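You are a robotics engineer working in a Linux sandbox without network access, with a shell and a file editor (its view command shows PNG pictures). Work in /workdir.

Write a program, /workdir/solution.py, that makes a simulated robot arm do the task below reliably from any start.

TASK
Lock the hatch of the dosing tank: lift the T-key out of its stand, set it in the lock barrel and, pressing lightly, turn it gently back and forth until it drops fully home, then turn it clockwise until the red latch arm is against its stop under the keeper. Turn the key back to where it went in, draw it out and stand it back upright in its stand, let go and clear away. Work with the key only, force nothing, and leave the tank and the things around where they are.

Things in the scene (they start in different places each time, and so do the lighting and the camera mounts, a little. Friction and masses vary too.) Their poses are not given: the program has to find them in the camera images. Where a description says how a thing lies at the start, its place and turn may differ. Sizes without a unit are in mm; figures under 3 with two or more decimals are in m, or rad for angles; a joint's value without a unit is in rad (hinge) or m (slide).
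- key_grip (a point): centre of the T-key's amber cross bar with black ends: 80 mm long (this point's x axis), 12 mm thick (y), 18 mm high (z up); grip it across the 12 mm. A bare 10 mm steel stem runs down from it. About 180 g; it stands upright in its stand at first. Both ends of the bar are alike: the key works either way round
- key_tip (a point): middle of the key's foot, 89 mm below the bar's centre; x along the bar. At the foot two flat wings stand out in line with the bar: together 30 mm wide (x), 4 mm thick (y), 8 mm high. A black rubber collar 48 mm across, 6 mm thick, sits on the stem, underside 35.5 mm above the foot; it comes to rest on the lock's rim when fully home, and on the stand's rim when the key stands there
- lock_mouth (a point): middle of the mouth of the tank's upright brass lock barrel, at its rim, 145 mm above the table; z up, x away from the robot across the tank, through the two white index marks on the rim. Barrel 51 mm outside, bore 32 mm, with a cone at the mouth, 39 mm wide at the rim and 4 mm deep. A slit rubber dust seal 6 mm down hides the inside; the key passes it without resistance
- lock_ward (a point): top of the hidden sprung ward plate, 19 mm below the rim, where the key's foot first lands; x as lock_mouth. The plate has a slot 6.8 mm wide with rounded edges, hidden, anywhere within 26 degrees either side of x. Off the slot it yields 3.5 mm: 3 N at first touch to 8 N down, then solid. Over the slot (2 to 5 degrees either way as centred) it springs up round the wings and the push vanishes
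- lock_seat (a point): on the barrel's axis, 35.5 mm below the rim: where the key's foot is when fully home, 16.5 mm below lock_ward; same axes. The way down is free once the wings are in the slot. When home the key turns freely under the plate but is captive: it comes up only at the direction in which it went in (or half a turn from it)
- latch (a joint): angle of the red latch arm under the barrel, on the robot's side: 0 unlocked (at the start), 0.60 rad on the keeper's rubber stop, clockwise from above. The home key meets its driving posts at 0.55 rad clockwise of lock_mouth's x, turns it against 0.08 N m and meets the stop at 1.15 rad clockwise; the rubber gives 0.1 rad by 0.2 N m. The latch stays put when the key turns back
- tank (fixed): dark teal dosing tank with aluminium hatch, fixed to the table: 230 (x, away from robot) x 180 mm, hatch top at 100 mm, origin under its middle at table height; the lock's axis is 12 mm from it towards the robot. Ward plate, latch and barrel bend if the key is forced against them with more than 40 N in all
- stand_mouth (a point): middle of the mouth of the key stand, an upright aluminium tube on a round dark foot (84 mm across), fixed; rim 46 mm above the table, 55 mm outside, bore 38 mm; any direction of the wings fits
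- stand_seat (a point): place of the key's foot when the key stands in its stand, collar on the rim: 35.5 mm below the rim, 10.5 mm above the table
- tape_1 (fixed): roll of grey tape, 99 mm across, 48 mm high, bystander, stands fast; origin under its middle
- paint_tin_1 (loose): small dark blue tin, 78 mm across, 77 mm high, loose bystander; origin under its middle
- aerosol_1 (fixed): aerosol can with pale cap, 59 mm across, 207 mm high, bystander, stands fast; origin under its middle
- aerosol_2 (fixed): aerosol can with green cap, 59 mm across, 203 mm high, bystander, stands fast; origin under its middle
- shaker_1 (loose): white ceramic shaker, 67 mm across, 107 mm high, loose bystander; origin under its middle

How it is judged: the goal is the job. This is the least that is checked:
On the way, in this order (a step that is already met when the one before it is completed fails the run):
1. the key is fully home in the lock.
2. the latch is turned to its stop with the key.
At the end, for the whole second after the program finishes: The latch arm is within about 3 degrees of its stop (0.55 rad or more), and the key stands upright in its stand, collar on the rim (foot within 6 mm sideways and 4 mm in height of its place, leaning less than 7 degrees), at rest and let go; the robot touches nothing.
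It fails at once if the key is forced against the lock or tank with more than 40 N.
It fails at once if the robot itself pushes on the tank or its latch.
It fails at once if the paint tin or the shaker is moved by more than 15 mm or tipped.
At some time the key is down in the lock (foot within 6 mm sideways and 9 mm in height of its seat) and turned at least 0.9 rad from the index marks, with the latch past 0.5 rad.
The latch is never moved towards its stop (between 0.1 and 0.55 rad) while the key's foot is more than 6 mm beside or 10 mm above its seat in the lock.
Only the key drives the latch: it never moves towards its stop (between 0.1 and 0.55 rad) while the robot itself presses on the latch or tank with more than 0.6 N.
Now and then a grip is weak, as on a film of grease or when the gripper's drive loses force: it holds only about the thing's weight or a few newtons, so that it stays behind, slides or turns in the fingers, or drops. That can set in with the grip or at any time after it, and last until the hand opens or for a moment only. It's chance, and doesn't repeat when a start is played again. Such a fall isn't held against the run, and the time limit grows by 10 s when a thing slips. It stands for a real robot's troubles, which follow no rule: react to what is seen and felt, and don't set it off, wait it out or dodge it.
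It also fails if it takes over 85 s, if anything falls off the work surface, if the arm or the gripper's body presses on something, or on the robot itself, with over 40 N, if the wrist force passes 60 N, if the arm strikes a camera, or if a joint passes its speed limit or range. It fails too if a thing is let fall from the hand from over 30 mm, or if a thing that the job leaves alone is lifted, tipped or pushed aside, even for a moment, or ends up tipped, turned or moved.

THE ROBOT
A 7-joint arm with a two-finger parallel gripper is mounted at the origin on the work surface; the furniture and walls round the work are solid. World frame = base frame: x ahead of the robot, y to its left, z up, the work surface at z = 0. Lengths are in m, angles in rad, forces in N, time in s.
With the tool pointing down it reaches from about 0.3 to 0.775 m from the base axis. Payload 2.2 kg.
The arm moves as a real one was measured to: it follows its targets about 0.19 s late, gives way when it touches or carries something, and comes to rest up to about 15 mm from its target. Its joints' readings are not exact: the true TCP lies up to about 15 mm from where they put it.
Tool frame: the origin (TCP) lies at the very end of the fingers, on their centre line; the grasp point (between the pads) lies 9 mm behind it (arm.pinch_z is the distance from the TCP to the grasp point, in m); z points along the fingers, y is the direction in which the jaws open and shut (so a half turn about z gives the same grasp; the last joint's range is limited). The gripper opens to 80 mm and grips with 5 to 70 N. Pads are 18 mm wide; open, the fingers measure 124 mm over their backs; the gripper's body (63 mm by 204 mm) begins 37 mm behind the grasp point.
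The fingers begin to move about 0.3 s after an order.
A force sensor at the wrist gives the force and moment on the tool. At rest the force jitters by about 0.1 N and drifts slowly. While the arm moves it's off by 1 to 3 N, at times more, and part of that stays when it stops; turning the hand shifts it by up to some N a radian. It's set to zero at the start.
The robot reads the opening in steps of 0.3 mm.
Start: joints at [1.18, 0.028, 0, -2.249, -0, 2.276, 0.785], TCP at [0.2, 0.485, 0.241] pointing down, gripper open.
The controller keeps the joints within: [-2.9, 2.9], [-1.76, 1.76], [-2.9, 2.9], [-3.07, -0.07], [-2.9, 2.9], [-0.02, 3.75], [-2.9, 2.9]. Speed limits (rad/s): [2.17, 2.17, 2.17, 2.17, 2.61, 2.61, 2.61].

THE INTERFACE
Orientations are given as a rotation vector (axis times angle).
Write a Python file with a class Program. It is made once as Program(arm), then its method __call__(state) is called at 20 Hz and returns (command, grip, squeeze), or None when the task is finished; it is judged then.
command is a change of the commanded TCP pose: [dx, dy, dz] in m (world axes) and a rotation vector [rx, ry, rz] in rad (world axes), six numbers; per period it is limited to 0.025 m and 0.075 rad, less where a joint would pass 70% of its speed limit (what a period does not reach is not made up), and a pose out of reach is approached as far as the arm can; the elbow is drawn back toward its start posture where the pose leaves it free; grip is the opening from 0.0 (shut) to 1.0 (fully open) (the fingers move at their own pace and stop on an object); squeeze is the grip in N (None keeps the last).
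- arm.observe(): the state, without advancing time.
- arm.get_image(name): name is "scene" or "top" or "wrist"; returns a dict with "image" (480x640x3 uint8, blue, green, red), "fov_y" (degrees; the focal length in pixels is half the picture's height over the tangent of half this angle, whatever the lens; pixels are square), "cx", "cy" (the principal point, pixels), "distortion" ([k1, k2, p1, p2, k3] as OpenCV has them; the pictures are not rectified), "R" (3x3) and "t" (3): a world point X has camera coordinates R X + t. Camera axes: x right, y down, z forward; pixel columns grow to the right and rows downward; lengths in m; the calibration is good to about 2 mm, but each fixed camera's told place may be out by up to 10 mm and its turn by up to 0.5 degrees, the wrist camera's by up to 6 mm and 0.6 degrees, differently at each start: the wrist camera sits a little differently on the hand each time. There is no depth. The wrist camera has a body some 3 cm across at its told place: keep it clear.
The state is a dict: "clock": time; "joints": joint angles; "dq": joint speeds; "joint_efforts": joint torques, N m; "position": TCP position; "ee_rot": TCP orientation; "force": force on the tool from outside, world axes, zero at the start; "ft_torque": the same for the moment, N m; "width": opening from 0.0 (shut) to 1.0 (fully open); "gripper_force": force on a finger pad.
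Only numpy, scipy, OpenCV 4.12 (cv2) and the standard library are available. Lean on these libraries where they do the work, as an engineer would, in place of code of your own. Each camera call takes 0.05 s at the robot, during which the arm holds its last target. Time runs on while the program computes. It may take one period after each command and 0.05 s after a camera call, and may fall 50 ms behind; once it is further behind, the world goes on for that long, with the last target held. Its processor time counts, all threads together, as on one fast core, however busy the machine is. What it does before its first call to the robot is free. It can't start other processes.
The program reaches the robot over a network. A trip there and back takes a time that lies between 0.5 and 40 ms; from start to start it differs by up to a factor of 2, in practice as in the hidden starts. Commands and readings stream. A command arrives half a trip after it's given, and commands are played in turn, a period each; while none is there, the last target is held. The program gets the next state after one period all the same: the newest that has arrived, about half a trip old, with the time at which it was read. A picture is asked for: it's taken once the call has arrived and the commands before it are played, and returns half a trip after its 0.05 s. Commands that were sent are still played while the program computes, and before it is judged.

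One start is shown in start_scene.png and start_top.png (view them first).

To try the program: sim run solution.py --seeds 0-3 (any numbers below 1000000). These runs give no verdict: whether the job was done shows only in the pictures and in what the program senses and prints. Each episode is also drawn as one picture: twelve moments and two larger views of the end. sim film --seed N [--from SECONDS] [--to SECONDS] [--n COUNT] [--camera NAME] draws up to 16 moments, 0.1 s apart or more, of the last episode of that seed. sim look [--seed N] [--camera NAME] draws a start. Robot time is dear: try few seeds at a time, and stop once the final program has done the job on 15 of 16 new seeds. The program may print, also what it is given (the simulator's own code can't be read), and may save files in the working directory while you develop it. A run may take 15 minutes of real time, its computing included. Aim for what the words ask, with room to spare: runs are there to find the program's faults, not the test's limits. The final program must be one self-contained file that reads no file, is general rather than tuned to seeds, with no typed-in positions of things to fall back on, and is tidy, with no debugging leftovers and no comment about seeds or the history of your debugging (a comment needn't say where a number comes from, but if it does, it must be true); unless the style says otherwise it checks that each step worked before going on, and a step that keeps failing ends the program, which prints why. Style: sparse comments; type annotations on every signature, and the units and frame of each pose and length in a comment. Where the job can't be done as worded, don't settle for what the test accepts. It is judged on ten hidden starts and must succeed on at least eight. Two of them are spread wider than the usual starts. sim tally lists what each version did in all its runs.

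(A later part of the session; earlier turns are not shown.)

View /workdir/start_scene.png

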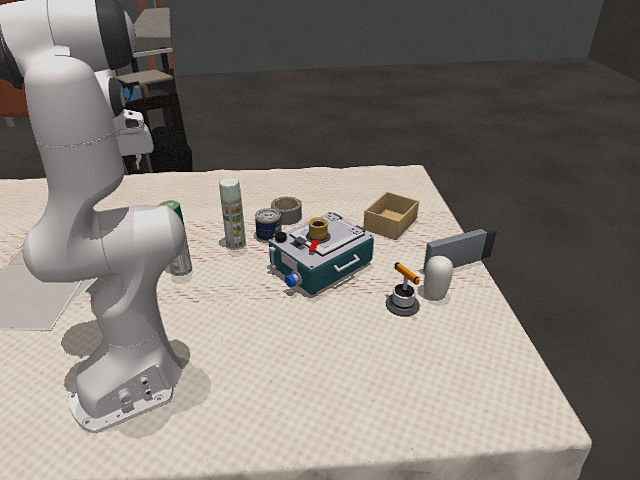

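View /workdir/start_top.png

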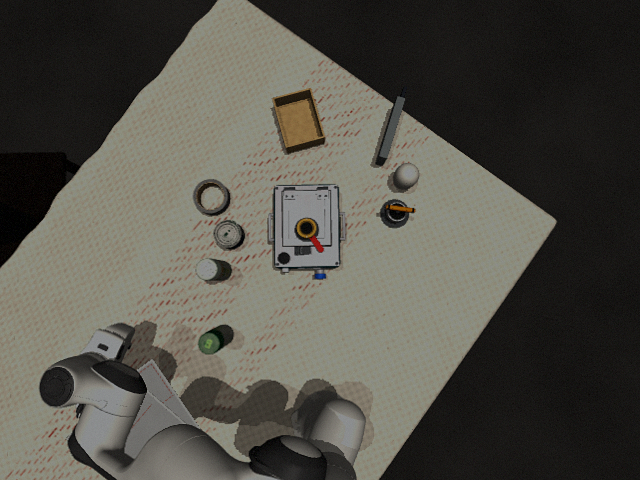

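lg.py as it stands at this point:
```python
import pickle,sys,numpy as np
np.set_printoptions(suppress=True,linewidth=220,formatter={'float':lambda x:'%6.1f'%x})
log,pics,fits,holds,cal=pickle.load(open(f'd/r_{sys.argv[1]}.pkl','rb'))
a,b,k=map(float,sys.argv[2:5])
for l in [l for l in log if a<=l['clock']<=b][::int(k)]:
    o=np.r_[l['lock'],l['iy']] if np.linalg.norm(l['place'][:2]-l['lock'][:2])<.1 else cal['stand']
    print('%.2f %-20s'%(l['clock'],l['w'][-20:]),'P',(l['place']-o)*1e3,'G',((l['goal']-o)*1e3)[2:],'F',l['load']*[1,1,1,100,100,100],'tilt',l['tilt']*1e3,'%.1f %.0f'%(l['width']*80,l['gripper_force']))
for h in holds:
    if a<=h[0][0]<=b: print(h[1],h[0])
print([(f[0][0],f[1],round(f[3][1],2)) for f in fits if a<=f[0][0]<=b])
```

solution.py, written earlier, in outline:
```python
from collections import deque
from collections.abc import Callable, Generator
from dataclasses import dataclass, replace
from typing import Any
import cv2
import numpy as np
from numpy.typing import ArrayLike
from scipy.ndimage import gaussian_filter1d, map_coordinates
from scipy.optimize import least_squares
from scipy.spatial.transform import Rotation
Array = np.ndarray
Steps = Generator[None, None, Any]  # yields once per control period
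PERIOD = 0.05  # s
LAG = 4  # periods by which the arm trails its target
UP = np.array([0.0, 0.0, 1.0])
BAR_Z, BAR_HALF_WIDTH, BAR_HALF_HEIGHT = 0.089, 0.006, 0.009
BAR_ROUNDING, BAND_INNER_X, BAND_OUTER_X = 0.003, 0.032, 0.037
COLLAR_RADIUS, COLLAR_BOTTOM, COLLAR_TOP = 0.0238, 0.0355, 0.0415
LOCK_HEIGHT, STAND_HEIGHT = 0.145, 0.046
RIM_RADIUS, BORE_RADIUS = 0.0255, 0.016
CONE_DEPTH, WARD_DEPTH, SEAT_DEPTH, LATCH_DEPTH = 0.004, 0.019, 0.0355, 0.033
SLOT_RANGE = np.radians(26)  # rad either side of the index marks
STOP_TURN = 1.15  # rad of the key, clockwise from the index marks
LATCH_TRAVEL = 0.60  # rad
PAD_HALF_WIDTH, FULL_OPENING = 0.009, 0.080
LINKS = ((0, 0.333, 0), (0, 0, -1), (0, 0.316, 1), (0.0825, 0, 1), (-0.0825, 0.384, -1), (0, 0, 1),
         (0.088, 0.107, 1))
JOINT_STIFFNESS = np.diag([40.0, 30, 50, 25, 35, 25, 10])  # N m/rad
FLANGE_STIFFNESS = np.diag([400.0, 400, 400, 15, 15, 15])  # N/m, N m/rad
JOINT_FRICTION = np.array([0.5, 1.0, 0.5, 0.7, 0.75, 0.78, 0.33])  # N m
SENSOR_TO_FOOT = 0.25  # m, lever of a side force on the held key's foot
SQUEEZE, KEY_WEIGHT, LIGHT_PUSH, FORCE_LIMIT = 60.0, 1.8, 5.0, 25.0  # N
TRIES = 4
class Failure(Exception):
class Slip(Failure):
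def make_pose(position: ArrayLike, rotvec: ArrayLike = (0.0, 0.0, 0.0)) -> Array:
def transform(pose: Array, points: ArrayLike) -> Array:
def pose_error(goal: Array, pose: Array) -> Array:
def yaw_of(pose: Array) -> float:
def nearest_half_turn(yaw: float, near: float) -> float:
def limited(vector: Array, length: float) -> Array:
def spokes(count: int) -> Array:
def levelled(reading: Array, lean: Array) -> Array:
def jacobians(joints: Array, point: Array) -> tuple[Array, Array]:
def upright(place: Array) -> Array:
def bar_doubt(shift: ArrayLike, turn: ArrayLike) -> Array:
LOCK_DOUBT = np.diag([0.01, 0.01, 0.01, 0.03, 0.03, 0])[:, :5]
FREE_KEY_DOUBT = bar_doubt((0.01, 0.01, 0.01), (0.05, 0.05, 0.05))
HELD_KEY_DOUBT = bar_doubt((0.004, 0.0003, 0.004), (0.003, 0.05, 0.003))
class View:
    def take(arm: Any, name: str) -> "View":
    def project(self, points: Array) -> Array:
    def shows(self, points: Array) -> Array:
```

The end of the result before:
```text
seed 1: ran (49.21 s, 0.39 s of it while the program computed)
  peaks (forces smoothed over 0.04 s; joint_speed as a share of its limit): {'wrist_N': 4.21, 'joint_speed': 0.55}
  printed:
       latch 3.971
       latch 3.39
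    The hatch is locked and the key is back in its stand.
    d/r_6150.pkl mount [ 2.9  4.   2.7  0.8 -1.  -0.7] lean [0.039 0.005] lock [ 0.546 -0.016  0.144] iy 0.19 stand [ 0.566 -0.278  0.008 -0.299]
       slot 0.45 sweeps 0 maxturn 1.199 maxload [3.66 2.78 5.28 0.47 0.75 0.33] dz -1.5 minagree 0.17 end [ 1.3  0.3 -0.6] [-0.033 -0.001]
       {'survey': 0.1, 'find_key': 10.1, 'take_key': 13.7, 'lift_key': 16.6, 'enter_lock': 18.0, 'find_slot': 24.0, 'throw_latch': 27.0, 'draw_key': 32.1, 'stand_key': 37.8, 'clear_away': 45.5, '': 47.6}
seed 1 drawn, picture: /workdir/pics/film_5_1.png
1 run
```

```bash
cd /workdir; python3 lg.py 6150 13 48 5; python3 - <<'E'
import pickle
from solution import *
log,pics,fits,holds,cal=pickle.load(open('d/r_6150.pkl','rb'))
for f in fits[:5]:
    T=levelled(f[4]@np.linalg.inv(cal['told']),cal['lean'])@cal['mount']@np.linalg.inv(f[4])@f[3][0];print((T[:3,2:]*1e3).T.round(1).ravel())
E
```

View /workdir/pics/film_5_1.png

```text
13.03 find_key/move        P [  -9.4   22.2   92.9   43.5] G [  86.9   48.1] F [  -1.2    0.3    0.3    2.2    0.4   -0.8] tilt [  -9.2  -14.9] 40.0 0
13.28 find_key/move        P [ -10.5   20.5   90.0   36.6] G [  57.2   20.6] F [  -0.8    0.9    0.7    6.9    0.5   -0.5] tilt [  -6.2  -13.3] 40.0 0
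13.53 find_key/move        P [  -9.5    9.5   66.0   13.4] G [  35.9    0.9] F [  -1.1    0.1   -0.5    3.8    0.5   -1.0] tilt [  -6.2   -9.4] 40.0 0
13.78 take_key/grip/move   P [  -6.5   -0.0   38.0   -4.7] G [  31.4    0.0] F [  -0.8   -0.1   -0.8    0.6   -0.7    0.0] tilt [   1.4   -6.7] 40.0 0
14.03 take_key/grip/move   P [  -2.2    1.2   32.1   -6.3] G [   7.3    0.0] F [  -1.0    0.1    0.3    5.0   -1.3   -0.5] tilt [   0.4   -8.0] 40.0 0
14.28 take_key/grip/settle P [  -1.4    1.4   14.8   -5.7] G [   0.0    0.0] F [  -1.2    0.3    0.5    4.9   -1.9   -1.2] tilt [  -2.6   -8.1] 40.0 0
14.53 take_key/grip/settle P [  -3.5    0.4   -0.5   -8.7] G [   0.0    0.0] F [  -1.5    0.5   -0.5    4.3   -0.6   -0.5] tilt [   2.3   -8.4] 40.0 0
14.78 take_key/grip/settle P [  -1.3   -0.8    0.9   -9.2] G [   0.0    0.0] F [  -0.9    0.3   -0.1    4.0   -1.5   -0.7] tilt [  -0.6   -5.0] 40.0 0
15.03 take_key/grip/settle P [  -0.1   -1.6    1.3   -4.5] G [   0.0    0.0] F [  -1.1    0.0    0.1    4.8   -0.7    0.0] tilt [  -3.3   -1.7] 40.0 0
15.28 take_key/grip/settle P [  -0.4   -1.9    0.4   -6.3] G [   0.0    0.0] F [  -1.4    0.4   -0.2    5.1    0.7   -0.7] tilt [  -2.3   -0.3] 40.0 0
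15.53 take_key/grip/settle P [  -0.0   -0.9    0.2   -2.9] G [   0.0    0.0] F [  -1.2    0.3   -0.0    5.9   -0.7   -2.1] tilt [  -1.9   -0.1] 40.0 0
15.78 take_key/grip        P [  -0.2   -1.2    0.1   -1.6] G [   0.0    0.0] F [  -1.1    0.2   -0.3    5.3   -0.7   -0.5] tilt [  -1.7   -0.1] 40.0 0
16.02 take_key/grip        P [  -0.2   -1.2    0.1   -6.7] G [   0.0    0.0] F [  -1.4    0.2    0.0    4.9   -0.3   -0.8] tilt [  -1.7   -0.1] 39.7 0
16.27 take_key/grip        P [  -0.4   -1.1   -0.0   -7.8] G [   0.0    0.0] F [  -1.3    0.3    0.1    4.7   -0.4   -0.8] tilt [  -0.8   -0.3] 17.9 0
16.52 take_key/grip/pause  P [  -0.5   -1.1    0.0   -8.7] G [   0.0    0.0] F [  -1.5    0.4   -1.1   13.6    1.0   -1.5] tilt [  -0.6   -1.3] 11.3 60
16.85 /move_to_height/move P [  -2.8    0.1    1.7   -3.8] G [  10.4   -0.3] F [  -1.3    0.5   -2.9    6.9    1.1   -0.7] tilt [ -17.0    6.0] 11.3 60
17.10 lift_key/pause       P [  -2.3   -0.8    9.2   -1.6] G [  12.0   -0.3] F [  -1.0    0.3   -1.8    1.5   -9.1    0.2] tilt [   3.9   -1.0] 11.3 60
17.43 /move_to_height/move P [  -1.0   -0.7   10.5   -5.6] G [  16.1   -0.3] F [  -1.2    0.5   -1.9    4.5   -8.2   -1.1] tilt [   2.3   -1.3] 11.3 60
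17.68 /move_to_height/move P [  -0.7   -1.5   13.0   -2.8] G [  27.3   -0.3] F [  -1.5    0.3   -2.5    3.2   -8.0   -0.8] tilt [   1.3    1.1] 11.3 60
17.93 lift_key/pause       P [   0.0   -0.8   24.8   -3.6] G [  28.0   -0.3] F [  -1.0    0.7   -1.7    2.3   -8.3   -0.2] tilt [  -0.9   -1.2] 11.3 60
18.26 /move_to_height/move P [  -2.7    0.2   29.1   -2.4] G [  34.0   -0.3] F [  -0.8    0.1   -1.9    3.2   -7.8   -2.0] tilt [   1.2   -1.2] 11.3 60
18.51 /move_to_height/move P [  -3.2    0.3   32.2   -2.0] G [  72.8   -0.3] F [  -1.3    0.2   -2.8    3.1  -10.2   -0.9] tilt [   1.4   -0.8] 11.3 60
18.76 /move_to_height/move P [  -3.3   -0.3   64.9   -2.2] G [ 127.9   -0.3] F [  -1.0    0.2   -2.4    2.8   -8.4   -0.2] tilt [   6.2   -1.4] 11.3 60
19.01 /move_to_height/move P [  -2.0   -0.7  124.5   -6.0] G [ 159.7   -0.3] F [  -1.3    0.1   -1.5    1.9   -8.5   -0.6] tilt [   2.8   -1.4] 11.3 60
19.26 nter_lock/hover/move P [  -3.0    1.0  163.2   -7.5] G [ 162.4    2.0] F [  -0.8   -0.2   -1.0    2.7   -6.4   -0.2] tilt [  -4.6   -0.2] 11.3 60
19.51 nter_lock/hover/move P [  -4.1    2.2  165.1   -5.2] G [ 162.4   74.7] F [  -0.8   -0.2   -2.0   -2.3   -8.5   -1.3] tilt [  -2.8   -0.6] 11.3 60
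19.76 nter_lock/hover/move P [  -3.6   18.0  160.9   58.7] G [ 162.4  277.5] F [  -0.5   -1.3   -1.9  -10.7   -8.1   -1.6] tilt [   3.2   -5.2] 11.3 60
20.01 nter_lock/hover/move P [  -2.7   71.1  159.7  245.8] G [ 162.4  554.7] F [  -1.1   -1.1   -2.0   -7.2   -9.8   -0.8] tilt [   6.1   -9.9] 11.3 60
20.26 nter_lock/hover/move P [  -5.9  152.6  161.0  513.8] G [ 162.4  798.5] F [   0.2    1.0   -1.9    8.5   -9.5   -0.2] tilt [   8.1  -10.9] 11.3 60
20.51 nter_lock/hover/move P [   6.4  -38.4   24.7  272.2] G [  25.0  437.3] F [   0.1    1.4   -1.7   19.4   -5.8    1.0] tilt [   7.2   -9.0] 11.3 60
20.76 /move_to_height/move P [   0.8   -3.5   25.1  407.7] G [  25.0  453.8] F [  -0.8    0.5   -2.0   17.3   -3.2    0.5] tilt [   4.0   -7.4] 11.3 60
21.01 ter_lock/hover/pause P [  -0.2    0.2   24.8  439.2] G [  25.0  453.8] F [  -0.3    0.2   -2.1    9.1   -3.7    0.0] tilt [   0.9   -7.4] 11.3 60
21.34 nter_lock/hover/move P [   0.6   -1.9   24.5  445.2] G [  24.9  453.9] F [  -0.4   -0.1   -2.3    6.4   -2.4    0.1] tilt [  -4.2   -8.2] 11.3 60
21.59 nter_lock/hover/move P [   0.6   -1.0   24.4  447.1] G [  19.8  453.9] F [  -0.1    0.0   -1.9    8.2   -4.2    0.1] tilt [  -4.0   -7.3] 11.3 60
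21.84 nter_lock/hover/move P [  -1.0   -1.3   21.7  446.1] G [  10.3  453.8] F [  -0.4    0.1   -1.4    7.6   -3.6    0.3] tilt [   1.0   -6.6] 11.3 60
22.09 nter_lock/hover/move P [  -0.7   -0.9   12.0  444.3] G [   5.2  453.8] F [  -0.1    0.2   -1.8    8.0   -4.5    0.9] tilt [   1.6   -8.3] 11.3 60
22.34 er_lock/hover/settle P [  -0.2   -0.7    4.2  444.4] G [   5.0  453.8] F [  -0.3   -0.0   -1.9    7.2   -4.5    0.3] tilt [   2.4   -9.4] 11.3 60
22.59 nter_lock/hover/tare P [   0.3   -0.7    3.6  444.9] G [   5.0  453.8] F [  -0.3    0.1   -1.5    7.6   -5.1    0.8] tilt [   0.4   -8.5] 11.3 60
22.84 enter_lock           P [   0.5   -0.6    3.6  445.3] G [   1.3  453.8] F [   0.2    0.2    0.1   -0.2   -1.0    0.2] tilt [  -0.4   -7.5] 11.3 60
23.09 enter_lock           P [  -0.5   -1.4    1.4  444.3] G [  -2.5  453.8] F [  -0.2    0.4   -0.4   -0.5   -0.2    1.2] tilt [  -1.4   -6.8] 11.3 60
23.34 enter_lock           P [  -1.8   -1.1   -1.4  445.3] G [  -6.3  453.8] F [  -0.4   -0.1   -0.2    0.2    0.7    0.3] tilt [   3.1   -6.3] 11.3 60
23.59 enter_lock           P [  -1.3   -1.1   -5.5  445.5] G [ -10.0  453.8] F [  -0.1    0.1   -0.1   -0.1    1.0    0.8] tilt [   4.4   -6.4] 11.3 60
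23.84 enter_lock           P [   0.6   -1.0   -9.3  446.0] G [ -13.7  453.8] F [   0.2   -0.4   -0.3    0.1   -1.1   -0.5] tilt [  -0.6   -6.8] 11.3 60
24.18 find_slot/sink       P [   0.4   -1.2  -15.3  446.1] G [ -17.0  453.7] F [  -0.1   -0.1    0.1    0.8   -0.0   -0.8] tilt [  -1.4   -6.9] 11.3 60
24.43 find_slot/sink       P [   0.2   -1.0  -17.0  446.6] G [ -20.0  454.0] F [   0.2    0.0   -0.4    2.7   -1.5    0.4] tilt [  -1.0   -6.7] 11.3 60
24.68 find_slot/sink       P [  -0.0   -0.9  -19.3  447.1] G [ -23.0  454.1] F [   0.4    0.3   -0.5    7.4   -7.0   -0.5] tilt [   0.2   -6.4] 11.3 60
25.01 find_slot/sink       P [  -0.2   -0.7  -22.5  447.7] G [ -26.0  454.2] F [   0.8    0.0   -0.2    8.9   -8.0    0.1] tilt [   2.0   -6.2] 11.3 60
25.26 find_slot/sink       P [   0.1   -0.9  -25.3  447.6] G [ -29.0  454.1] F [   0.5    0.2   -0.1    8.4   -7.9    0.6] tilt [  -0.6   -6.2] 11.3 60
25.59 find_slot/sink       P [  -0.1   -0.7  -28.8  448.2] G [ -32.0  454.2] F [   0.3    0.4   -0.3    9.4   -8.5   -0.2] tilt [  -0.8   -6.2] 11.3 60
25.84 find_slot/sink       P [  -0.0   -0.8  -30.8  448.3] G [ -35.0  454.3] F [   0.7    0.5   -0.3   10.6  -10.6   -0.2] tilt [   0.4   -6.0] 11.3 60
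26.18 find_slot/sink       P [  -0.1   -0.7  -34.7  448.8] G [ -38.0  454.4] F [   0.5    0.3   -0.5   10.9  -12.0    0.4] tilt [   1.7   -5.9] 11.3 60
26.43 find_slot/sink       P [   0.1   -0.8  -37.0  448.7] G [ -40.6  454.6] F [  -1.3   -0.2    3.9   -0.8   26.5    0.6] tilt [  -0.4   -6.0] 11.3 60
26.76 find_slot/sink       P [   0.2   -0.9  -37.0  448.8] G [ -42.0  454.9] F [  -1.4    0.1    3.6   10.3   33.3    0.5] tilt [  -0.8   -5.4] 11.3 60
27.08 throw_latch/turn     P [   0.2   -0.9  -35.5  449.0] G [ -40.6  439.9] F [  -1.3   -0.1    4.6    9.3   34.0    0.0] tilt [  -0.7   -5.0] 11.3 60
27.33 throw_latch/turn     P [  -0.0   -0.8  -35.5  433.2] G [ -39.4  329.9] F [  -0.7    0.8    3.3   26.2   17.4    2.6] tilt [  -0.4   -4.0] 11.3 60
27.58 throw_latch/turn     P [  -0.5    0.6  -35.5  336.7] G [ -38.1  204.9] F [  -1.0    1.5    3.5   36.1   15.3    1.7] tilt [  -0.2   -7.6] 11.3 60
27.83 throw_latch/turn     P [  -0.8    0.5  -35.4  218.3] G [ -37.4   79.9] F [   0.2    1.1    1.5   26.5   -9.6    1.1] tilt [  -0.4   -1.8] 11.3 60
28.17 throw_latch/turn     P [  -0.5   -1.4  -35.5   56.1] G [ -38.3  -45.1] F [   0.4    0.7    0.5   12.7  -20.8   -0.2] tilt [  -1.3   -5.5] 11.3 60
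28.42 throw_latch/turn     P [  -0.6   -1.3  -35.5  -38.6] G [ -39.0 -170.1] F [   0.1    0.5    1.2   19.3  -17.2    1.4] tilt [   1.9   -4.0] 11.3 60
28.67 throw_latch/turn     P [  -0.7    0.1  -35.4 -160.6] G [ -38.9 -295.1] F [  -0.4    0.9    1.3   25.6   -7.9    0.3] tilt [   4.3   -6.8] 11.3 60
28.92 throw_latch/turn     P [  -0.6   -0.5  -35.4 -283.0] G [ -38.8 -420.1] F [  -0.6    1.0    1.2   22.7   -5.1    1.0] tilt [   4.3   -2.7] 11.3 60
29.24 throw_latch/turn     P [  -0.6   -0.5  -35.4 -429.9] G [ -39.4 -545.1] F [  -0.8    1.4    0.6   15.6   -3.4    0.6] tilt [   5.0   -6.2] 11.3 60
29.49 throw_latch/turn     P [   0.1    0.2  -35.6 -534.7] G [ -38.5 -670.1] F [  -0.4    1.3    2.0   17.0  -12.9    1.8] tilt [   2.8   -4.3] 11.3 60
29.74 throw_latch/turn     P [   0.4    0.0  -35.6 -656.1] G [ -38.5 -795.1] F [  -3.0    2.0    4.5   31.4   45.9   12.9] tilt [   1.4   -5.8] 11.3 60
29.99 throw_latch/turn     P [  -0.8   -0.6  -35.6 -778.9] G [ -38.5 -920.1] F [   1.9    2.4   -0.6   47.2  -75.2    5.5] tilt [   2.0   -3.3] 11.3 60
30.32 throw_latch/turn     P [   0.7    0.0  -35.7 -918.2] G [ -38.8 -1016.2] F [  -3.0    2.8    5.3   44.9   57.8   13.4] tilt [  -0.6   -5.9] 11.3 60
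30.57 throw_latch/turn     P [  -0.3   -0.5  -35.8 -1003.0] G [ -38.7 -1071.4] F [   1.9    1.9   -0.2   34.1  -64.1    5.1] tilt [  -3.3   -2.9] 11.3 60
30.82 throw_latch/turn     P [  -0.4   -0.5  -35.8 -1061.3] G [ -39.9 -1096.7] F [   1.3    2.2    0.5   34.3  -59.3    5.2] tilt [  -1.5   -1.4] 11.3 60
31.07 throw_latch/turn     P [  -0.2   -0.5  -35.8 -1091.4] G [ -40.3 -1121.7] F [   0.8    2.5    1.6   41.8  -44.0    5.9] tilt [  -0.7   -0.6] 11.3 60
31.41 throw_latch/turn     P [   0.0   -0.4  -35.8 -1118.6] G [ -39.5 -1146.7] F [   0.2    2.0    2.3   34.5  -28.0    7.4] tilt [  -0.1   -0.7] 11.3 60
31.66 throw_latch/turn     P [   0.1   -0.4  -35.8 -1142.0] G [ -39.0 -1171.7] F [  -0.1    2.1    1.6   35.2  -26.2    7.6] tilt [   0.5   -0.2] 11.3 60
31.91 throw_latch/turn     P [   0.1   -0.1  -35.8 -1167.5] G [ -39.1 -1196.7] F [  -0.1    1.7    1.3   10.9  -25.1    5.8] tilt [   1.3   -1.2] 11.3 60
32.40 draw_key/turn        P [   0.5   -0.1  -35.8 -1198.7] G [ -38.9 -1196.7] F [  -1.3    1.8    2.7   20.8    7.6   32.5] tilt [   0.4   -0.5] 11.3 60
32.65 draw_key/turn        P [   0.5   -0.1  -35.8 -1187.1] G [ -37.7 -1071.7] F [  -2.0    1.3    2.9   10.6   23.1   15.0] tilt [   0.1   -1.0] 11.3 60
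32.90 draw_key/turn        P [   0.3   -0.6  -35.8 -1091.0] G [ -36.7 -896.7] F [  -1.8    0.7    2.7  -18.3   24.0   -4.3] tilt [  -2.7   -5.1] 11.3 60
33.15 draw_key/turn        P [  -0.9   -1.6  -35.7 -929.9] G [ -35.8 -721.7] F [  -2.1    0.0    2.0  -29.2   15.2   -2.7] tilt [  -3.3   -9.4] 11.3 60
33.48 draw_key/turn        P [  -0.9   -1.4  -35.7 -742.9] G [ -36.4 -546.7] F [  -1.9   -0.2    1.1  -24.1   15.0   -3.6] tilt [  -2.7   -8.9] 11.3 60
33.73 draw_key/turn        P [  -0.4   -2.1  -35.6 -579.5] G [ -36.4 -371.7] F [  -1.3   -0.5    1.1  -28.4    2.1   -1.9] tilt [  -0.6   -7.7] 11.3 60
33.98 draw_key/turn        P [   0.1   -2.3  -35.6 -406.7] G [ -35.9 -196.7] F [  -1.7   -1.0    2.6  -24.5   27.9   -3.6] tilt [   0.5   -7.5] 11.3 60
34.31 draw_key/turn        P [   0.1   -2.0  -35.5 -179.6] G [ -35.9  -21.7] F [  -0.9   -1.0    0.7  -21.5   -4.6    1.4] tilt [  -0.5   -8.1] 11.3 60
34.56 draw_key/turn        P [   0.1   -1.9  -35.5  -48.3] G [ -36.6  153.3] F [  -0.1   -0.6    1.0  -17.8   -5.7   -1.3] tilt [  -0.2   -7.8] 11.3 60
34.81 draw_key/turn        P [   0.1   -1.7  -35.4  119.9] G [ -37.4  324.5] F [   0.0   -0.4    0.4   -9.9   -8.5   -1.0] tilt [   1.0   -8.0] 11.3 60
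35.06 draw_key/turn        P [   0.3   -1.1  -35.4  288.1] G [ -38.3  436.3] F [   0.3   -0.7    0.8  -16.2   -7.6   -0.4] tilt [   2.0   -8.3] 11.3 60
35.39 draw_key/turn        P [   1.4   -1.6  -35.5  426.1] G [ -37.9  480.2] F [  -0.1   -1.0    1.9  -27.1    1.4   -1.0] tilt [  -1.1   -7.5] 11.3 60
35.64 draw_key             P [   1.3   -1.5  -35.4  458.1] G [ -33.7  482.3] F [   0.6   -0.8    1.0  -13.0  -15.6   -1.2] tilt [  -0.9   -7.3] 11.3 60
35.97 draw_key             P [   0.7   -1.1  -34.7  458.8] G [ -29.0  482.2] F [  -0.1   -0.1   -0.4    2.5   -1.2   -0.1] tilt [  -1.4   -7.2] 11.3 60
36.22 draw_key             P [   1.1   -1.0  -31.0  459.0] G [ -24.6  482.0] F [  -0.3    0.1   -0.7    5.0    3.0   -0.2] tilt [  -4.7   -6.6] 11.3 60
36.55 draw_key             P [  -0.4   -0.2  -25.1  460.5] G [ -19.9  481.9] F [   0.2    0.2   -0.7    7.5   -7.3   -0.2] tilt [  -3.1   -5.1] 11.3 60
36.80 draw_key             P [  -0.9   -0.0  -21.6  460.8] G [ -15.6  482.2] F [   0.5   -0.1   -0.9    3.9  -21.5    0.1] tilt [  -0.3   -4.2] 11.3 60
37.12 draw_key             P [  -1.0    0.1  -17.2  461.2] G [ -10.9  481.7] F [   0.2    0.1   -0.6    9.6   -8.5   -0.4] tilt [   4.6   -2.6] 11.3 60
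37.46 draw_key             P [   0.0   -0.9  -12.2  459.6] G [  -6.3  481.7] F [   0.4    0.1   -0.2    2.6   -1.1   -0.0] tilt [   0.0   -1.0] 11.3 60
37.71 draw_key             P [   0.1   -0.9   -8.8  459.6] G [  -1.7  481.7] F [  -0.2    0.1   -0.6    2.6    0.9   -0.1] tilt [  -2.2   -0.3] 11.3 60
38.04 /move_to_height/move P [  -0.5   -1.2   -3.1  463.0] G [   7.4  481.8] F [  -0.1    0.2   -0.4    2.8   -3.4   -0.7] tilt [   1.3    1.1] 11.3 60
38.29 /move_to_height/move P [  -2.7   -2.0    3.5  470.4] G [  24.8  481.8] F [   0.6   -0.6   -1.2    0.0   -1.1   -1.2] tilt [  11.8   -2.0] 11.3 60
38.54 stand_key/hover/move P [  -1.5   -1.4   22.5  472.8] G [  25.0  464.8] F [   0.8    0.3    0.2    1.5   -1.4    0.1] tilt [   9.1    0.3] 11.3 60
38.79 stand_key/hover/move P [  -1.5   -7.2   25.9  455.8] G [  25.0  336.1] F [   0.0    0.4    0.2    8.5    0.7    1.2] tilt [   5.4   -1.5] 11.3 60
39.04 stand_key/hover/move P [  -1.4  -37.7   24.9  340.1] G [  25.0   85.1] F [  -0.1    2.2   -0.7   14.1    0.3    0.7] tilt [   4.6   -1.0] 11.3 60
39.29 stand_key/hover/move P [ -18.8  157.0  162.2  589.3] G [ 160.9  286.0] F [  -1.3    0.8   -0.2    2.5   -1.3    0.5] tilt [   0.5   -0.3] 11.3 60
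39.54 stand_key/hover/move P [ -16.2   78.6  163.4  310.2] G [ 160.9   77.1] F [  -0.6   -0.4   -0.2  -10.4   -1.4   -1.1] tilt [  -0.4   -1.0] 11.3 60
39.79 stand_key/hover/move P [ -12.7   21.1  162.7   97.1] G [ 160.9    2.4] F [  -0.4   -0.4   -0.1  -17.2   -2.7   -1.4] tilt [   2.5   -2.2] 11.3 60
40.04 /move_to_height/move P [  -8.3   -1.0  160.6    8.3] G [ 158.2    0.0] F [  -0.5   -1.2   -0.8  -14.6   -5.1   -1.6] tilt [   6.8   -2.2] 11.3 60
40.29 /move_to_height/move P [  -4.7    1.6  158.1   -2.8] G [ 129.0    0.0] F [  -0.9    0.5    0.3   -2.2   -4.4   -1.8] tilt [   8.9   -3.3] 11.3 60
40.54 /move_to_height/move P [  -3.7    1.3  135.3   -2.0] G [  84.1    0.0] F [  -0.8    0.2   -0.1   -6.6   -4.5   -0.6] tilt [   5.6   -3.8] 11.3 60
40.79 /move_to_height/move P [  -5.3    0.5   88.0   -1.6] G [  61.4    0.0] F [  -0.3    0.8   -0.8   -6.1   -5.2   -0.1] tilt [   9.2   -4.2] 11.3 60
41.04 tand_key/hover/pause P [  -5.9    1.2   58.9    0.8] G [  60.5    0.0] F [  -0.6    0.4   -0.9   -6.5   -6.8   -0.8] tilt [  15.1   -6.2] 11.3 60
41.38 stand_key/hover/move P [  -3.1    1.5   58.8   -3.0] G [  59.2    0.0] F [  -0.8    0.3    0.2   -6.0   -6.7   -0.8] tilt [   9.6   -5.8] 11.3 60
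41.62 stand_key/hover/move P [  -2.4    0.9   59.0   -4.6] G [  51.5    0.0] F [  -0.8    0.1   -0.2   -6.7   -5.4   -0.3] tilt [   6.0   -7.2] 11.3 60
41.88 stand_key/hover/move P [  -1.6    0.5   54.0   -2.5] G [  42.9    0.0] F [  -0.5   -0.1    0.1   -5.9   -2.5   -0.9] tilt [   0.7   -4.1] 11.3 60
42.12 stand_key/hover/move P [  -0.7    0.4   43.4   -2.5] G [  40.5    0.0] F [  -1.0    0.1   -0.2   -4.5   -3.6   -1.3] tilt [  -0.9   -1.9] 11.3 60
42.38 and_key/hover/settle P [  -0.7   -0.3   38.6   -0.4] G [  40.5    0.0] F [  -0.8    0.0   -0.3   -5.1   -3.6   -0.5] tilt [  -1.0   -1.6] 11.3 60
42.62 and_key/hover/settle P [   0.4   -0.4   39.3   -4.8] G [  40.5    0.0] F [  -0.7    0.4   -0.3   -4.5   -3.1   -0.8] tilt [  -2.4   -0.1] 11.3 60
42.88 stand_key/hover/tare P [   0.0    0.4   39.1   -2.3] G [  40.5    0.0] F [  -0.9    0.1   -0.5   -3.8   -3.1   -0.8] tilt [  -0.5   -3.1] 11.3 60
43.12 stand_key            P [  -1.2   -0.5   38.9   -3.7] G [  35.7    0.0] F [  -0.2   -0.0    0.1   -1.4   -0.2    0.2] tilt [   2.3   -2.5] 11.3 60
43.38 stand_key            P [  -0.7    0.5   37.2   -6.8] G [  31.0    0.0] F [   0.0   -0.0    0.6   -0.7   -1.0    0.0] tilt [   2.1   -3.2] 11.3 60
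43.62 stand_key            P [  -0.5   -0.3   31.8   -7.1] G [  26.3    0.0] F [   0.3    0.1    0.2   -1.6   -0.4    0.2] tilt [   1.2   -1.8] 11.3 60
43.88 stand_key            P [   0.7   -0.8   26.5   -6.9] G [  21.6    0.0] F [   0.2   -0.3    0.5   -2.5   -0.6   -0.0] tilt [  -2.5    0.0] 11.3 60
44.12 stand_key            P [   0.8   -0.4   21.9   -6.8] G [  17.0    0.0] F [   0.3    0.1    0.3   -2.6    0.5    0.3] tilt [  -3.6   -1.9] 11.3 60
44.52 stand_key            P [  -0.6   -0.4   16.0   -6.5] G [  12.2    0.0] F [   0.1    0.2    0.1   -0.7    0.5    0.5] tilt [   1.4   -1.2] 11.3 60
44.77 stand_key            P [  -0.1   -0.3   13.6   -6.8] G [   7.3    0.0] F [   0.2   -0.0   -0.2   -0.1    0.2   -0.3] tilt [  -0.5   -1.6] 11.3 60
45.11 stand_key            P [  -0.4   -0.7    7.1   -6.4] G [   2.4    0.0] F [   0.1    0.0    0.1   -1.5    0.6   -0.3] tilt [  -0.1   -0.2] 11.3 60
45.36 stand_key            P [  -0.0   -0.2    3.6   -6.6] G [  -2.2    0.0] F [   0.4    0.3    0.5   -0.2   -1.3   -0.3] tilt [  -1.5   -1.4] 11.3 60
45.61 ar_away/open_fingers P [  -0.0   -0.4    1.9   -6.3] G [   1.8    0.0] F [  -0.7    1.3    2.8   25.8   25.1   -0.0] tilt [  -1.7   -0.8] 11.3 60
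45.86 ar_away/open_fingers P [   0.1   -0.5    2.1   -6.1] G [   1.8    0.0] F [   0.2    0.1    2.3   -0.1    1.9   -0.2] tilt [  -1.8   -0.3] 14.8 0
46.11 ar_away/open_fingers P [   0.6   -0.8    2.5   -6.6] G [   1.8    0.0] F [  -0.0    0.3    2.1   -1.1    1.7   -0.2] tilt [  -2.7    0.1] 37.7 0
46.36 /move_to_height/move P [   1.7   -1.0    1.1   -7.2] G [  11.5    0.1] F [   0.8    0.2    2.2   -0.7   -2.8    0.1] tilt [  23.9  -10.2] 40.0 0
46.61 /move_to_height/move P [   2.6   -2.6    7.3   -9.4] G [  55.0    0.1] F [  -0.4    0.1    1.6    1.7    8.1   -0.3] tilt [   4.8   -7.0] 40.0 0
46.86 /move_to_height/move P [   2.0   -2.6   47.0   -9.4] G [ 102.7    0.1] F [   0.4    0.4    1.4   -1.2    6.9   -0.9] tilt [   6.3   -6.7] 40.0 0
47.11 /move_to_height/move P [   0.3   -1.8  100.9  -12.1] G [ 119.9    0.1] F [   0.5    0.5    2.7    0.2    9.2    0.4] tilt [   2.6   -6.1] 40.0 0
47.36 clear_away/pause     P [   1.7   -1.8  124.4  -12.7] G [ 120.0    0.1] F [   0.3   -0.1    3.1   -2.3    4.1    0.0] tilt [  -3.9   -4.0] 40.0 0
47.61                      P [   0.8   -1.7  121.2  -11.1] G [ 120.0    0.1] F [   0.3   -0.2    2.1    0.4    8.8   -0.7] tilt [   1.1   -4.4] 40.0 0
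[  -2.7   -0.5   -1.1    0.7   35.1    0.2] (16.52, 'take_key/grip/pause')
[  -2.5   -0.5   -1.3    0.3   38.9   -0.0] (17.15, 'lift_key/pause')
[  -2.5   -0.5   -1.2    0.2   37.9   -0.0] (17.98, 'lift_key/pause')
[  -2.5   -0.5   -1.2    0.7   38.3    0.1] (21.16, 'enter_lock/hover/pause')
[  -2.4   -0.5   -1.3    1.0   40.9    0.1] (23.99, 'find_slot/sink')
[  -2.4   -0.5   -1.2    1.2   43.4    0.2] (24.62, 'find_slot/sink')
[  -2.6   -0.5   -1.2    0.6   39.0    0.1] (25.26, 'find_slot/sink')
[  -2.6   -0.5   -1.2    0.4   39.4    0.1] (25.89, 'find_slot/sink')
[  -2.7   -0.6   -1.1    0.6   38.1    0.1] (26.52, 'find_slot/sink')
[  -2.7   -0.6   -1.1    0.6   38.8    0.1] (26.91, 'find_slot/sink')
[  -2.6   -0.5   -1.2    0.7   42.7    0.1] (27.93, 'throw_latch/turn')
[  -2.7   -0.5   -1.0    0.7   38.8    0.2] (28.97, 'throw_latch/turn')
[  -2.8   -0.6   -0.8    4.9   44.7    0.4] (29.99, 'throw_latch/turn')
[  -2.9   -0.6   -0.6    3.1   36.4    0.4] (31.02, 'throw_latch/turn')
[  -2.6   -0.6   -1.2   -0.9   35.6   -0.7] (32.06, 'throw_latch/turn')
[  -2.5   -0.6   -1.3   -1.5   35.5   -1.3] (32.06, 'throw_latch/turn')
[  -2.4   -0.3   -1.5   -0.4   38.8   -0.3] (33.1, 'draw_key/turn')
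[  -2.5   -0.4   -1.4   -0.2   36.2   -0.2] (34.13, 'draw_key/turn')
[  -2.7   -0.5   -1.1    0.6   37.4    0.2] (35.16, 'draw_key/turn')
[  -2.6   -0.5   -1.3    0.4   35.9    0.1] (35.69, 'draw_key')
[  -2.6   -0.5   -1.2    0.4   36.3    0.1] (36.22, 'draw_key')
[  -2.5   -0.5   -1.2    0.6   43.0    0.1] (36.75, 'draw_key')
[  -2.2   -0.4   -1.4    1.7   45.8   -0.0] (37.27, 'draw_key')
[  -2.4   -0.5   -1.3    0.9   42.6    0.1] (37.76, 'draw_key')
[  -2.5   -0.5   -1.2    0.7   39.4    0.1] (41.09, 'stand_key/hover/pause')
[  -2.3   -0.4   -1.3    0.4   43.7   -0.0] (44.23, 'stand_key')
[  -2.5   -0.5   -1.3    0.2   38.2   -0.0] (44.83, 'stand_key')
[(16.52, 7, 0.92), (17.15, 8, 1.0), (17.98, 9, 0.92), (21.16, 10, 0.81), (23.99, 11, 0.81), (24.62, 12, 0.88), (25.26, 13, 0.92), (25.89, 14, 0.88), (26.52, 15, 0.81), (26.91, 16, 0.81), (27.93, 17, 0.88), (28.97, 18, 0.92), (29.99, 19, 0.88), (31.02, 20, 0.92), (32.06, 21, 0.92), (32.06, 22, 0.92), (33.1, 24, 0.96), (34.13, 25, 0.88), (35.16, 26, 0.92), (35.69, 27, 0.92), (36.22, 28, 0.92), (36.75, 29, 1.0), (37.27, 30, 0.65), (37.76, 31, 0.73), (41.09, 32, 0.85), (44.23, 33, 0.59), (44.23, 33, 0.56), (44.23, 33, 0.17), (44.23, 33, 0.17), (44.23, 33, 0.81), (44.83, 34, 1.0), (47.56, 35, 1.0)]
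[  8.7 -17.8 999.8 546.  -16.2 144.8]
[  4.7 -24.7 999.7 545.8 -15.7 146.1]
[ -9.7 -12.4 999.9 545.9 -15.9 146.5]
[ -6.6 -12.8 999.9 545.9 -16.  145.1]
[ -44.7  -46.9  997.9  571.3 -275.6    5. ]
```

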